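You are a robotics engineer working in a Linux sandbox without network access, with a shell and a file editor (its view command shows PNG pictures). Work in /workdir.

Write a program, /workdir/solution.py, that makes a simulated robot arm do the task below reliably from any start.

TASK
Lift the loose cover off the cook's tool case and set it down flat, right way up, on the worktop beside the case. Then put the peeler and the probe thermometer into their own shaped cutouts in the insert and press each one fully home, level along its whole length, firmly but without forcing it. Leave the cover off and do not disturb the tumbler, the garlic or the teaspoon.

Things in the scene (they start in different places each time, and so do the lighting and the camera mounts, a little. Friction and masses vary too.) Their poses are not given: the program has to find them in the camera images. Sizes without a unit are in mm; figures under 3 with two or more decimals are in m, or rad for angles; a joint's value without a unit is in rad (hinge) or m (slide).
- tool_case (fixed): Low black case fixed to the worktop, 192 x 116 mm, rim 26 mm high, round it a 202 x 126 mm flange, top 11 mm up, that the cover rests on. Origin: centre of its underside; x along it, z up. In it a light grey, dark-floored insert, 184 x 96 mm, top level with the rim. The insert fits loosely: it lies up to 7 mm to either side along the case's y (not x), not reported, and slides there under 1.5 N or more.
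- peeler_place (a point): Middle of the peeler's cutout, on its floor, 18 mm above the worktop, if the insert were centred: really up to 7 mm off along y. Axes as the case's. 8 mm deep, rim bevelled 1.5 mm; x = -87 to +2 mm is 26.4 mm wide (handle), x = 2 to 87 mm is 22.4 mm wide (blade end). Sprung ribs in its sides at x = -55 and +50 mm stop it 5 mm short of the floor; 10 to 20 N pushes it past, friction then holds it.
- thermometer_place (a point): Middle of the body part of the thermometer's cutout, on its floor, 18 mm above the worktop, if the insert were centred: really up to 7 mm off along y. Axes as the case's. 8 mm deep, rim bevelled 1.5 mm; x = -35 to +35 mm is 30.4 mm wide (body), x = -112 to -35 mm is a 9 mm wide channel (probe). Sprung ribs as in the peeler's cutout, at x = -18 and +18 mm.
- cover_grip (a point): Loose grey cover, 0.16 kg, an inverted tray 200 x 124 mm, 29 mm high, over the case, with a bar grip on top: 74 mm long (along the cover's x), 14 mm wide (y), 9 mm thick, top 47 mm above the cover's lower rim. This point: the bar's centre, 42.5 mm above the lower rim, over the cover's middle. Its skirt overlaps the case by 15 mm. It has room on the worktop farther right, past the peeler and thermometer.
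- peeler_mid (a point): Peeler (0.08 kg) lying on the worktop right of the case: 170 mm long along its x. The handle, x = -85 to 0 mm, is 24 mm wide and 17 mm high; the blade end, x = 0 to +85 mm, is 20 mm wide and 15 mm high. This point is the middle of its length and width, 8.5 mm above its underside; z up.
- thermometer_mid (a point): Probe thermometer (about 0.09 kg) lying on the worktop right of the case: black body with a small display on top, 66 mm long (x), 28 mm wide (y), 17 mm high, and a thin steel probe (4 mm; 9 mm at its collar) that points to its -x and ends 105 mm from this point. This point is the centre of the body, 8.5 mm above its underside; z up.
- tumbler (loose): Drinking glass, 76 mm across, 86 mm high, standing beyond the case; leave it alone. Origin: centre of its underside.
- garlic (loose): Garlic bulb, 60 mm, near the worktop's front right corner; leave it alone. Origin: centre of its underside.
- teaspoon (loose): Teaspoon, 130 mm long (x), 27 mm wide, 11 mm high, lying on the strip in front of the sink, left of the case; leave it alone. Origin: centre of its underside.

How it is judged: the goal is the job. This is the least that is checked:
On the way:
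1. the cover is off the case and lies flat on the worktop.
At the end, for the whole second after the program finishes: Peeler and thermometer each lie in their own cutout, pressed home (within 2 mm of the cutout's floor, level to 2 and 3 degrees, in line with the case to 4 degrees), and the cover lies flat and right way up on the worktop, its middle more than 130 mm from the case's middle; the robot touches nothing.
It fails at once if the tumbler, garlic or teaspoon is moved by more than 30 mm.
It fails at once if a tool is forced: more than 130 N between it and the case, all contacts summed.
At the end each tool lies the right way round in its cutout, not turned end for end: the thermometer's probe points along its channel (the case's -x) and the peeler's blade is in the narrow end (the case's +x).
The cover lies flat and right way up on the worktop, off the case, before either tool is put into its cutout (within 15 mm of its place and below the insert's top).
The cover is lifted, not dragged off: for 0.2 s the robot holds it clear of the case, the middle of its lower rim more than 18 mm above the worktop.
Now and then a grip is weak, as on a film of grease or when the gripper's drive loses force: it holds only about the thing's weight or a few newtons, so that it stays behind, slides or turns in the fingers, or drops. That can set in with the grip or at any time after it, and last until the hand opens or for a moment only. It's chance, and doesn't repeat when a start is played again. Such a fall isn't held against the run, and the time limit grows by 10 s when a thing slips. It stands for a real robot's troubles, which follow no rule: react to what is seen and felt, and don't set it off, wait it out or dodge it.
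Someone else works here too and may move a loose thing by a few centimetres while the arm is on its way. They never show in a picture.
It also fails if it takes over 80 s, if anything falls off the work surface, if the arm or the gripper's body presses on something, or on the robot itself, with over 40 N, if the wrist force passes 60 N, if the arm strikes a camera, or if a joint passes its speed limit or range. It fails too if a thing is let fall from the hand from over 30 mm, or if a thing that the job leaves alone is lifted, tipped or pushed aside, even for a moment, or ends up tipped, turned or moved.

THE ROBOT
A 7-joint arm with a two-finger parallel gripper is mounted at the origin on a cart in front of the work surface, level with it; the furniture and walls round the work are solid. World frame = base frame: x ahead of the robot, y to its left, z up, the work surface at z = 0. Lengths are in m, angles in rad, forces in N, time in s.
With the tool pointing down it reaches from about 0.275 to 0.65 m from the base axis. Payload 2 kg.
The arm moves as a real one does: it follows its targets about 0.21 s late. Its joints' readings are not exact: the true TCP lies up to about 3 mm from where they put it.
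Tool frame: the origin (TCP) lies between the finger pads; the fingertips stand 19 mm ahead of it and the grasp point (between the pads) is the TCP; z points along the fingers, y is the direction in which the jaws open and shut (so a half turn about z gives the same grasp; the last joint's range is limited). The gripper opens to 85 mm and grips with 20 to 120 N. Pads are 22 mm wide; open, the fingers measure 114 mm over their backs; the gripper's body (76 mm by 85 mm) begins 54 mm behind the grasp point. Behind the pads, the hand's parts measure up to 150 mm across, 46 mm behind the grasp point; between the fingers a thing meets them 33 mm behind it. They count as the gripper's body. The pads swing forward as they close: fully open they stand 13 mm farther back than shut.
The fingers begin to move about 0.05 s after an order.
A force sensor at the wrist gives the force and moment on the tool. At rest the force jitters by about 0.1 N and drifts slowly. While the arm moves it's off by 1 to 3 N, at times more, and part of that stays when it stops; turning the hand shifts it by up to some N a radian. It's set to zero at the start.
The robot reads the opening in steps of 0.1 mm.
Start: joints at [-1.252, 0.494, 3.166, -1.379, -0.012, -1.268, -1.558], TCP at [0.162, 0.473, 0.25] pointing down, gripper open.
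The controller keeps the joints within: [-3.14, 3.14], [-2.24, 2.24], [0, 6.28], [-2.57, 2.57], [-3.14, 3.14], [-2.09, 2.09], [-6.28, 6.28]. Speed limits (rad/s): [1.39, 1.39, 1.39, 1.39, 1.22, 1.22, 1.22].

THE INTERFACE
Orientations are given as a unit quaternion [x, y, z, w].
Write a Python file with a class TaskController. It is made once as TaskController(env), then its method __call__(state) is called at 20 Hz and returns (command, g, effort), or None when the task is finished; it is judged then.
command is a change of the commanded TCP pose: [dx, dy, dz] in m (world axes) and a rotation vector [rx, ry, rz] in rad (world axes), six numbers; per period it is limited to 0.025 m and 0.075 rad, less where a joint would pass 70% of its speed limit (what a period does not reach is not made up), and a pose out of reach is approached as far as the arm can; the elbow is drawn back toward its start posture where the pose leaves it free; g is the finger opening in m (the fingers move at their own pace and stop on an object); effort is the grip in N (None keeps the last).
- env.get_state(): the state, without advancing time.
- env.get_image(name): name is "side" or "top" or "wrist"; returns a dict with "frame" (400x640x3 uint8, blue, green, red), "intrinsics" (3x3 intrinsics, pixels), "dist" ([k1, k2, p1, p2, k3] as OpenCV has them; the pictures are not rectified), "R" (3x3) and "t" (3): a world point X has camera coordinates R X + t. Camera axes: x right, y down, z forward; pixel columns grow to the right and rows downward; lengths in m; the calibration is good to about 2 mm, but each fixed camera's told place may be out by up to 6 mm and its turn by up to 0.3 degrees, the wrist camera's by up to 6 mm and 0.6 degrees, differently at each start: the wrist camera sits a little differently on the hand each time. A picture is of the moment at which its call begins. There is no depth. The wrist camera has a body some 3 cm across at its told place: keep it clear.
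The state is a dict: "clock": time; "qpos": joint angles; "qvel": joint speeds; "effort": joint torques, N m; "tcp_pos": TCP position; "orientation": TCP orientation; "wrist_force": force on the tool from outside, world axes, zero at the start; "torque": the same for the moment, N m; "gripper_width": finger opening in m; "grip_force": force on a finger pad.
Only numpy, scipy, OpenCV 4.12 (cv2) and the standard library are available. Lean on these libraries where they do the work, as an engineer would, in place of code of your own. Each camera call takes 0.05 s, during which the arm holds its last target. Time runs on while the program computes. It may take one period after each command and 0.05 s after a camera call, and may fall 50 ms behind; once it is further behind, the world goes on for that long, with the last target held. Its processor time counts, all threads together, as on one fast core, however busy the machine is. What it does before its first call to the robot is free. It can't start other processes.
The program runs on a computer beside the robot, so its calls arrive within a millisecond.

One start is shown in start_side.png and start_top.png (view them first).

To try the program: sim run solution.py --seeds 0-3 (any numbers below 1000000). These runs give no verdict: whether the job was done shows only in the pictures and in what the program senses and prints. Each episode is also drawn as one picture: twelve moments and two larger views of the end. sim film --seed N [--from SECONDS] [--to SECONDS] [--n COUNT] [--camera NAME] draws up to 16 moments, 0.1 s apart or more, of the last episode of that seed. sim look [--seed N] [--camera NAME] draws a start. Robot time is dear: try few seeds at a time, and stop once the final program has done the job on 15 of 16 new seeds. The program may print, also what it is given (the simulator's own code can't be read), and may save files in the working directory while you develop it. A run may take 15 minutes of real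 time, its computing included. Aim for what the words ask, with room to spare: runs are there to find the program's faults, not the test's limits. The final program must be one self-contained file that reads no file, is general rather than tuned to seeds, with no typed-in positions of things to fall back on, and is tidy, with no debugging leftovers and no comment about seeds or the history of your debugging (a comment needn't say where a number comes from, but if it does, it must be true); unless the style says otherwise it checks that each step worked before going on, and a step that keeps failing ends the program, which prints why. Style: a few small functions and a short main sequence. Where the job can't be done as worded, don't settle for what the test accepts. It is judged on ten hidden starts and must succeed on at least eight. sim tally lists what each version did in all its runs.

View /workdir/start_side.png

View /workdir/start_top.png

```bash
cd /workdir; ls -la; sim --help; sim run --help; sim look --help; sim film --help; nproc; python3 -c "import cv2, scipy; print(cv2.__version__, scipy.__version__)"
```

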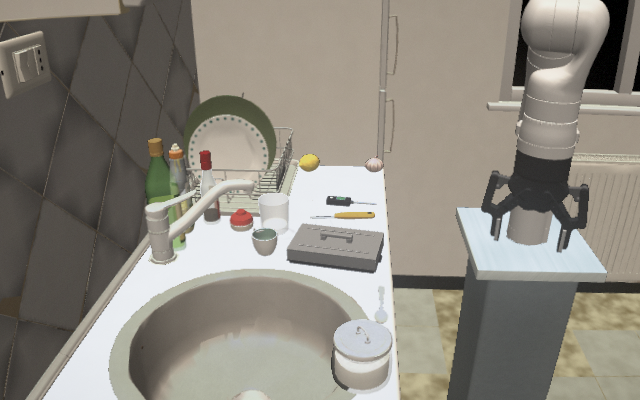

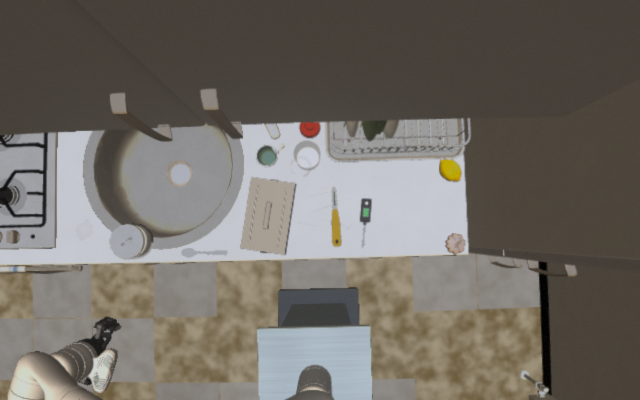

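```text
total 644
drwxr-xr-x  3 agent agent   4096 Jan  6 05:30 .
drwxr-xr-x 23 root  root    4096 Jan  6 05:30 ..
drwxr-xr-x  2 agent agent   4096 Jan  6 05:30 pics
-rw-r--r--  1 agent agent 337984 Jan  1  1970 start_side.png
-rw-r--r--  1 agent agent 303655 Jan  1  1970 start_top.png
usage: sim [-h] {run,look,film,tally} ...

positional arguments:
  {run,look,film,tally}

options:
  -h, --help            show this help message and exit
usage: sim run [-h] [--seeds SEEDS] [--film] program

positional arguments:
  program

options:
  -h, --help     show this help message and exit
  --seeds SEEDS
  --film
usage: sim look [-h] [--seed SEED] [--camera CAMERA]

options:
  -h, --help       show this help message and exit
  --seed SEED
  --camera CAMERA
usage: sim film [-h] [--seed SEED] [--from START] [--to STOP] [--n N]
                [--camera CAMERA]

options:
  -h, --help       show this help message and exit
  --seed SEED
  --from START
  --to STOP
  --n N
  --camera CAMERA
4
4.12.0 1.16.1
```

```bash
cd /workdir; for s in 1 2 3 4 5 6; do sim look --seed $s --camera top; done; sim look --seed 1 --camera wrist; sim look --seed 1; ls pics; sim tally
```

```text
picture: /workdir/pics/look_1.png
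picture: /workdir/pics/look_2.png
picture: /workdir/pics/look_3.png
picture: /workdir/pics/look_4.png
picture: /workdir/pics/look_5.png
picture: /workdir/pics/look_6.png
picture: /workdir/pics/look_7.png
picture: /workdir/pics/look_8.png
look_1.png
look_2.png
look_3.png
look_4.png
look_5.png
look_6.png
look_7.png
look_8.png
no runs yet
```

```bash
cd /workdir; python3 -c "
import cv2,numpy as np
ims=[cv2.imread(f'pics/look_{i}.png') for i in range(1,9)]
print([i.shape for i in ims])
c=[cv2.resize(i[100:290,200:500],None,fx=2.5,fy=2.5,interpolation=cv2.INTER_CUBIC) for i in ims[:6]]
cv2.imwrite('m.png',np.vstack([np.hstack(c[i:i+2]) for i in (0,2,4)]))
"
```

View /workdir/m.png

View /workdir/pics/look_7.png

```text
[(400, 640, 3), (400, 640, 3), (400, 640, 3), (400, 640, 3), (400, 640, 3), (400, 640, 3), (400, 640, 3), (400, 640, 3)]
```

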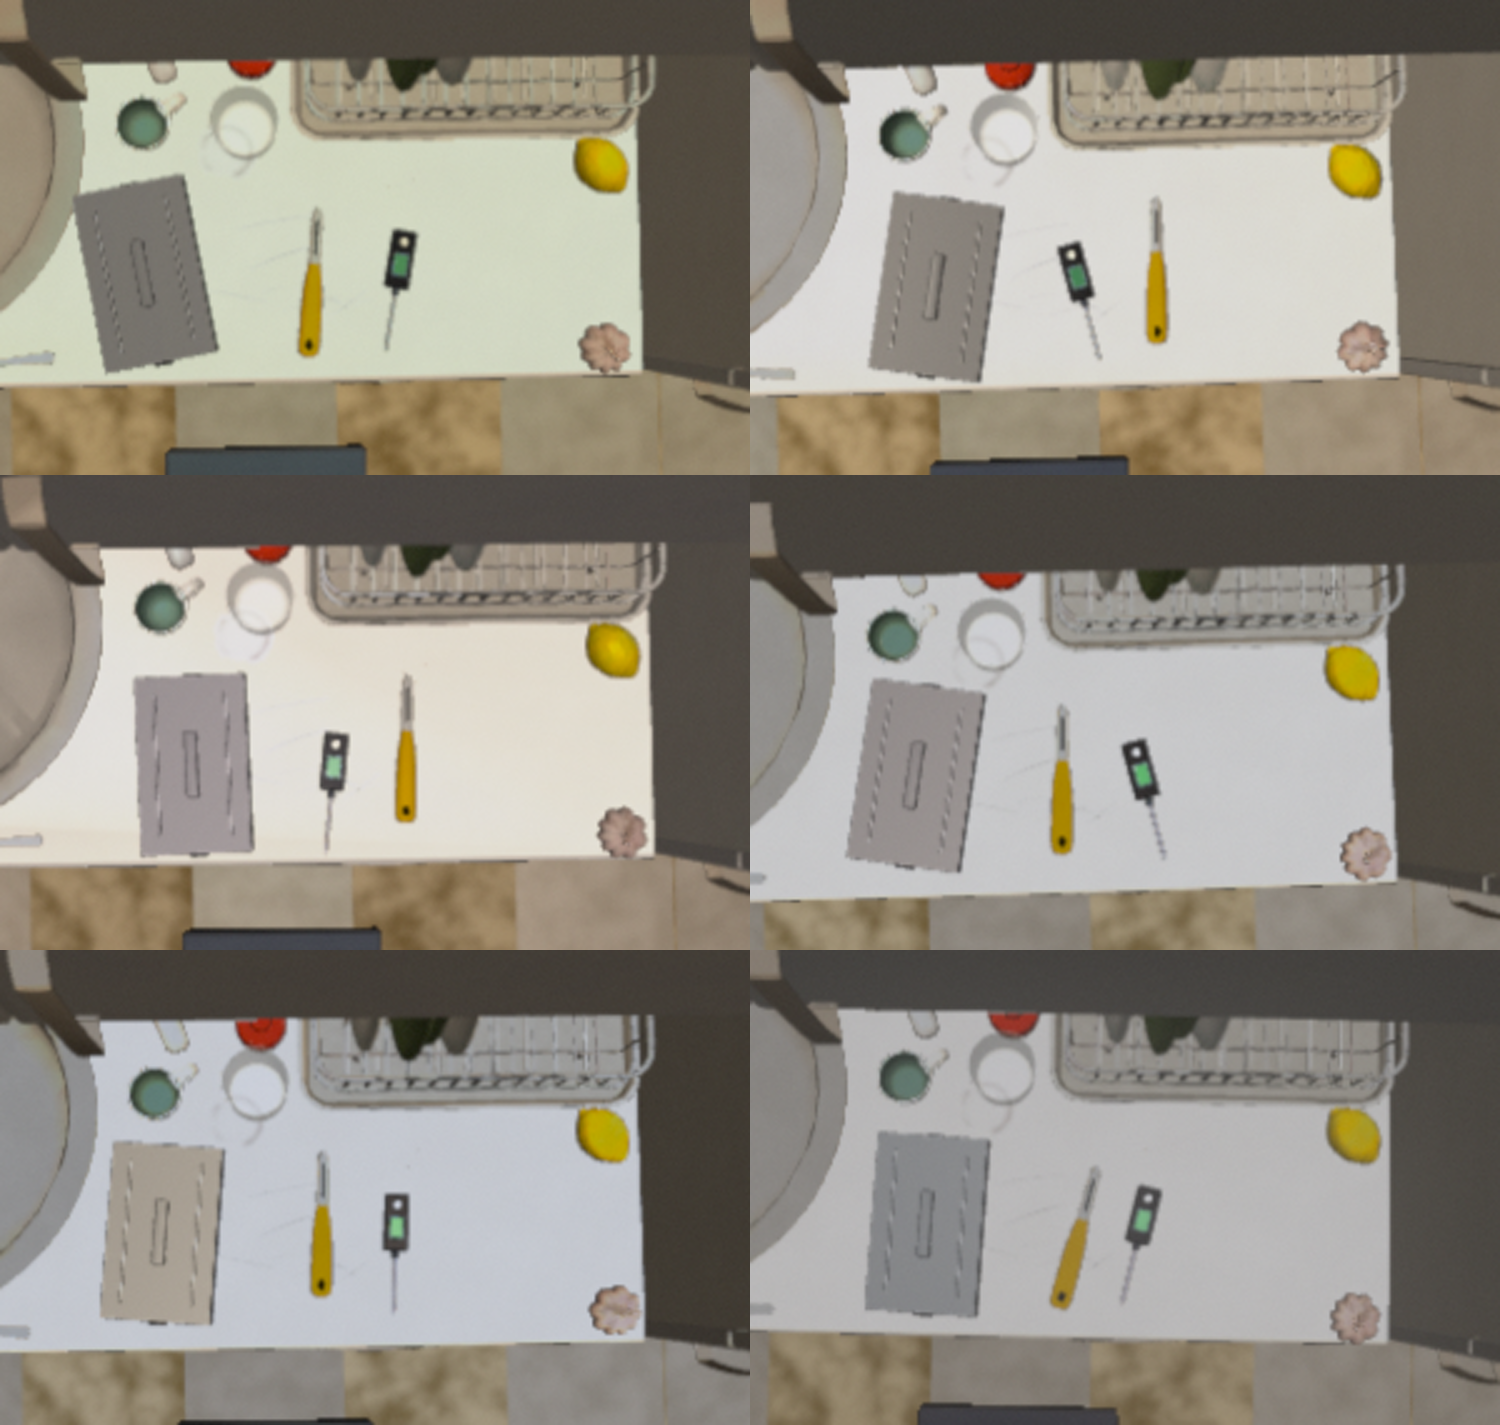

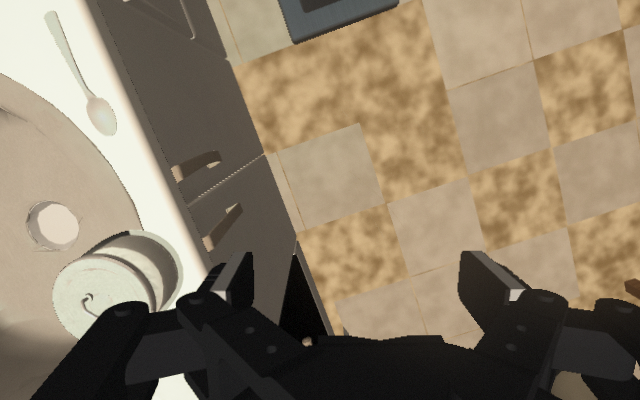

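```bash
cd /workdir; mkdir -p dev; cat > dev/p0.py <<'E'
import numpy as np, pickle
from scipy.spatial.transform import Rotation as Ro
np.set_printoptions(precision=4,suppress=True)
class TaskController:
    def __init__(s,env):
        s.env=env
    def __call__(s,st):
        print(st)
        Rt=Ro.from_quat(st['orientation']).as_matrix(); print(Rt)
        for n in ('side','top','wrist'):
            im=s.env.get_image(n)
            R=np.array(im['R']);t=np.array(im['t'])
            print(n,im.keys(),im['intrinsics'],im['dist'],R,-R.T@t,sep='\n')
            if n=='wrist': print('in tool',Rt.T@R.T,Rt.T@(-R.T@t-st['tcp_pos']))
        return None
E
sim run dev/p0.py --seeds 1; sim tally
```

```text
seed 1: ran (1.45 s)
  peaks (forces smoothed over 0.04 s; joint_speed as a share of its limit): {'wrist_N': 0.01, 'joint_speed': 0.0}
  printed:
    {'clock': 0.0, 'qpos': array([-1.2523,  0.4945,  3.1659, -1.379 , -0.0121, -1.2683, -1.5581]), 'qvel': array([-0.0008,  0.0004,  0.0008,  0.0009,  0.0003,  0.0011,  0.0001]), 'effort': array([ -0.0303, -18.0712,  -0.0872,   8.5873,   0.0269,   0.0626,
             0.0333]), 'tcp_pos': array([0.1624, 0.4729, 0.2503]), 'orientation': array([ 0.8139,  0.581 , -0.    ,  0.    ]), 'wrist_force': array([0., 0., 0.]), 'torque': array([ 0.0034, -0.0078,  0.0023]), 'grip_force': 0.0, 'gripper_width': 0.085422}
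    [[ 0.3248  0.9458 -0.    ]
     [ 0.9458 -0.3248 -0.0001]
     [-0.0001 -0.     -1.    ]]
    side
    dict_keys(['frame', 'intrinsics', 'dist', 'R', 't'])
    [[525.4502   0.     320.6065]
     [  0.     525.4502 205.4127]
     [  0.       0.       1.    ]]
    [-0.128  0.     0.     0.     0.   ]
    [[-0.9985 -0.0548 -0.0074]
     [-0.0169  0.4302 -0.9026]
     [ 0.0527 -0.9011 -0.4304]]
    [0.421  1.1659 0.6387]
    top
    dict_keys(['frame', 'intrinsics', 'dist', 'R', 't'])
    [[485.1853   0.     317.253 ]
     [  0.     485.1853 200.8558]
     [  0.       0.       1.    ]]
    [-0.0857  0.      0.      0.      0.    ]
    [[-0.0193 -0.9998  0.0059]
     [-0.9992  0.0191 -0.0343]
     [ 0.0342 -0.0065 -0.9994]]
    [ 0.4374 -0.0331  1.3714]
    wrist
    dict_keys(['frame', 'intrinsics', 'dist', 'R', 't'])
    [[365.8208   0.     321.583 ]
     [  0.     365.8208 200.4129]
     [  0.       0.       1.    ]]
    [-0.0257  0.      0.      0.      0.    ]
    [[-0.9453  0.3262  0.0006]
     [ 0.3171  0.9186  0.2358]
     [ 0.0764  0.2231 -0.9718]]
    [0.1588 0.4079 0.3857]
    in tool [[ 0.0015  0.9718  0.2359]
     [-1.      0.0016 -0.0002]
     [-0.0006 -0.2359  0.9718]] [-0.0626  0.0177 -0.1354]
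1 run
version 1, dev/p0.py: 1 runs, on seeds 1; peak wrist force 0 N, highest fall 0 mm, largest shift of a thing to be left alone 0 mm
The program as it stands hasn't run.
```

```bash
cd /workdir; cat > dev/base.py <<'E'
import numpy as np, pickle, cv2
from scipy.spatial.transform import Rotation as Ro
np.set_printoptions(precision=4,suppress=True,linewidth=150)
def down(yaw): return Ro.from_euler('z',yaw)*Ro.from_euler('x',np.pi)
class Base:
    def __init__(s,env):
        s.env=env; s.gen=None; s.g=0.085; s.eff=40; s.log=[]; s.ims=[]
    def __call__(s,st):
        s.st=st
        if s.gen is None:
            s.p=np.array(st['tcp_pos']); s.r=Ro.from_quat(st['orientation']); s.gen=s.main()
        s.log.append(dict(st,cmd=s.p.copy(),g=s.g))
        try: c=next(s.gen)
        except StopIteration:
            pickle.dump((s.log,s.ims),open(s.out,'wb')); return None
        return c,s.g,s.eff
    def step(s,p,r):
        c=np.r_[p-s.p,(r*s.r.inv()).as_rotvec()]; s.p=p; s.r=r; return c
    def wait(s,t):
        for _ in range(int(round(t*20))): yield np.zeros(6)
    def move(s,p,yaw,v=0.25,w=0.7,settle=0.6):
        p=np.array(p,float); p0=s.p.copy(); r0=s.r; rv=(down(yaw)*r0.inv()).as_rotvec()
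        n=max(4,int(20*1.5*max(np.linalg.norm(p-p0)/v,np.linalg.norm(rv)/w)))
        for i in range(1,n+1):
            u=i/n; u=u*u*(3-2*u)
            yield s.step(p0+u*(p-p0),Ro.from_rotvec(rv*u)*r0)
        yield from s.wait(settle)
    def snap(s,tag,names=('wrist',)):
        for n in names:
            st=s.env.get_state(); im=s.env.get_image(n); s.ims.append((tag,n,im,st))
        print(tag,round(st['clock'],2),(st['tcp_pos']-s.p)*1e3,np.degrees((Ro.from_quat(st['orientation'])*s.r.inv()).as_rotvec()),st['wrist_force'],st['gripper_width'],st['grip_force'])
    def bp(s,im,uv,z):
        n=cv2.undistortPoints(np.array([[uv]],float),np.array(im['intrinsics']),np.array(im['dist']))[0,0]
        R=np.array(im['R']);C=-R.T@np.array(im['t']);d=R.T@np.r_[n,1]
        return C+d*(z-C[2])/d[2]
E
cat dev/base.py > dev/p1.py; cat >> dev/p1.py <<'E'
class TaskController(Base):
    out='dev/p1.pkl'
    def main(s):
        s.snap('start',('top','side','wrist'))
        im=s.ims[0][2]
        c=s.bp(im,(257.8,209.2),0.04); a=s.bp(im,(252,173.5),.04);b=s.bp(im,(264,244.5),.04)
        yaw=np.arctan2(*(a-b)[1::-1]); print(c,yaw)
        pe=s.bp(im,(325,212.5),0.015); th=s.bp(im,(360,204),0.015);print(pe,th)
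        yield from s.move([c[0],c[1],0.22],yaw,v=0.35); s.snap('c22',('wrist','top'))
        yield from s.move([c[0]+.02,c[1],0.13],yaw); s.snap('c13')
        yield from s.move([c[0],c[1],0.09],yaw); s.snap('c09')
        s.g=0.05
        yield from s.move([c[0],c[1],0.064],yaw); s.snap('c06')
        s.g=0
        yield from s.wait(1); s.snap('grip')
        yield from s.move([c[0],c[1],0.11],yaw); s.snap('lift',('wrist','side'))
        yield from s.move([0.42,-0.28,0.11],0); s.snap('over',('wrist','top'))
        yield from s.move([0.42,-0.28,0.062],0); s.snap('low')
        while s.st['wrist_force'][2]<6 and s.p[2]>0.04: yield s.step(s.p-[0,0,0.0004],s.r)
        yield from s.wait(.5); s.snap('touch')
        s.g=0.085
        yield from s.wait(.7)
        yield from s.move([0.42,-0.28,0.12],0); s.snap('placed',('wrist','top'))
        yield from s.move([pe[0],(pe[1]+th[1])/2,0.15],0); s.snap('tools')
        yield from s.move([pe[0],pe[1],0.07],0); s.snap('pe')
        yield from s.move([th[0],th[1],0.07],0); s.snap('th')
        yield from s.move([c[0]+.02,c[1],0.14],yaw); s.snap('in14')
        yield from s.move([c[0],c[1],0.08],yaw); s.snap('in08')
        s.g=0.025
        yield from s.wait(1);s.snap('in08b')
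        s.g=0
        yield from s.wait(1);s.snap('in08c')
        while s.st['wrist_force'][2]<15 and s.p[2]>0.03: yield s.step(s.p-[0,0,0.0004 if s.p[2]<0.055 else .002],s.r)
        yield from s.wait(1); s.snap('touch2')
        yield from s.move([c[0],c[1],0.08],yaw)
E
sim run dev/p1.py --seeds 1
```

```text
seed 1: ran (30.85 s)
  peaks (forces smoothed over 0.04 s; joint_speed as a share of its limit): {'wrist_N': 20.07, 'joint_speed': 0.49}
  printed:
    start 0.1 [0.0049 0.0003 0.0036] [ 0.0012  0.0001 -0.001 ] [ 0.0782 -0.0047  0.0071] 0.085422 0.0
    [0.4632 0.1219 0.04  ] 0.15216623636678875
    [ 0.4509 -0.0629  0.015 ] [ 0.4728 -0.1614  0.015 ]
    c22 3.1 [-0.0064 -0.0132 -0.0019] [ 0.0006  0.001  -0.0012] [-1.0388  0.1474 -0.003 ] 0.085008 0.0
    c13 4.3 [-0.0639 -0.0381 -0.0213] [-0.0051  0.0144 -0.0032] [-0.9305  0.0951 -0.0606] 0.085008 0.0
    c09 5.2 [ 0.0059 -0.0063  0.0367] [-0.0029  0.0101  0.0013] [-0.8213  0.0064  0.1135] 0.085008 0.0
    c06 6.05 [-0.0477 -0.0178  0.0124] [-0.0039  0.0099  0.0014] [-0.912  -0.0179  0.1279] 0.049956 0.0
    grip 7.1 [ 0.6388 -2.4159  0.2929] [-0.1522 -0.0537 -0.0825] [-0.5072 -3.7144  1.3771] 0.012834 41.09876275062561
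    lift 8.05 [-0.3839 -0.1116 -0.5997] [-0.0207  0.0733 -0.0014] [-0.7654  0.0209 -1.6349] 0.012834 40.3083461523056
    over 11.15 [-0.3949  0.2412 -0.6822] [ 0.0503  0.0768 -0.0037] [-0.8124  0.104  -1.7801] 0.012834 40.310407876968384
    low 12.05 [-0.4982  0.3118 -0.6604] [ 0.0584  0.0916 -0.0001] [-0.9326 -0.1223 -1.6517] 0.012834 40.2963262796402
    touch 14.0 [ 0.3637 -0.271   2.364 ] [-0.0801 -0.1217  0.0092] [-3.6273  1.8942  8.7652] 0.012834 41.517401933670044
    placed 15.8 [ 0.0253 -0.0224  0.0138] [-0.0053 -0.0092 -0.0008] [-0.9441 -0.0164 -0.2193] 0.085008 0.0
    tools 17.45 [0.0036 0.0023 0.0068] [-0.0001 -0.0015  0.0119] [-0.986   0.1583  0.0912] 0.085008 0.0
    pe 18.65 [-0.0404  0.0135  0.0016] [0.0021 0.0108 0.008 ] [-1.0274  0.0332  0.0303] 0.085008 0.0
    th 19.9 [-0.0484 -0.0063 -0.016 ] [-0.0001  0.0014 -0.011 ] [-1.1185  0.0517 -0.116 ] 0.085008 0.0
    in14 22.3 [-0.0106  0.0187  0.0091] [ 0.002  -0.0021  0.005 ] [-0.8704 -0.0945 -0.0417] 0.085008 0.0
    in08 23.3 [-0.0315  0.0012  0.0191] [-0.0031  0.0139  0.0025] [-0.8334  0.1576  0.1504] 0.085008 0.0
    in08b 24.35 [-0.0091  0.0058  0.0032] [ 0.001  -0.0001  0.0003] [-0.8177  0.0606  0.3435] 0.024978 0.0
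    in08c 25.4 [-0.0143 -0.0097 -0.0032] [-0.0006  0.0016 -0.0001] [-0.7743  0.0917  0.2157] 0.0 0.0
    touch2 28.7 [ 0.0144 -0.0008  4.0795] [ 0.0467 -0.1531  0.0014] [-8.1691 -2.1892 18.4946] 0.0 9.25844098737798
seed 1 drawn, picture: /workdir/pics/film_2_1.png
1 run
```

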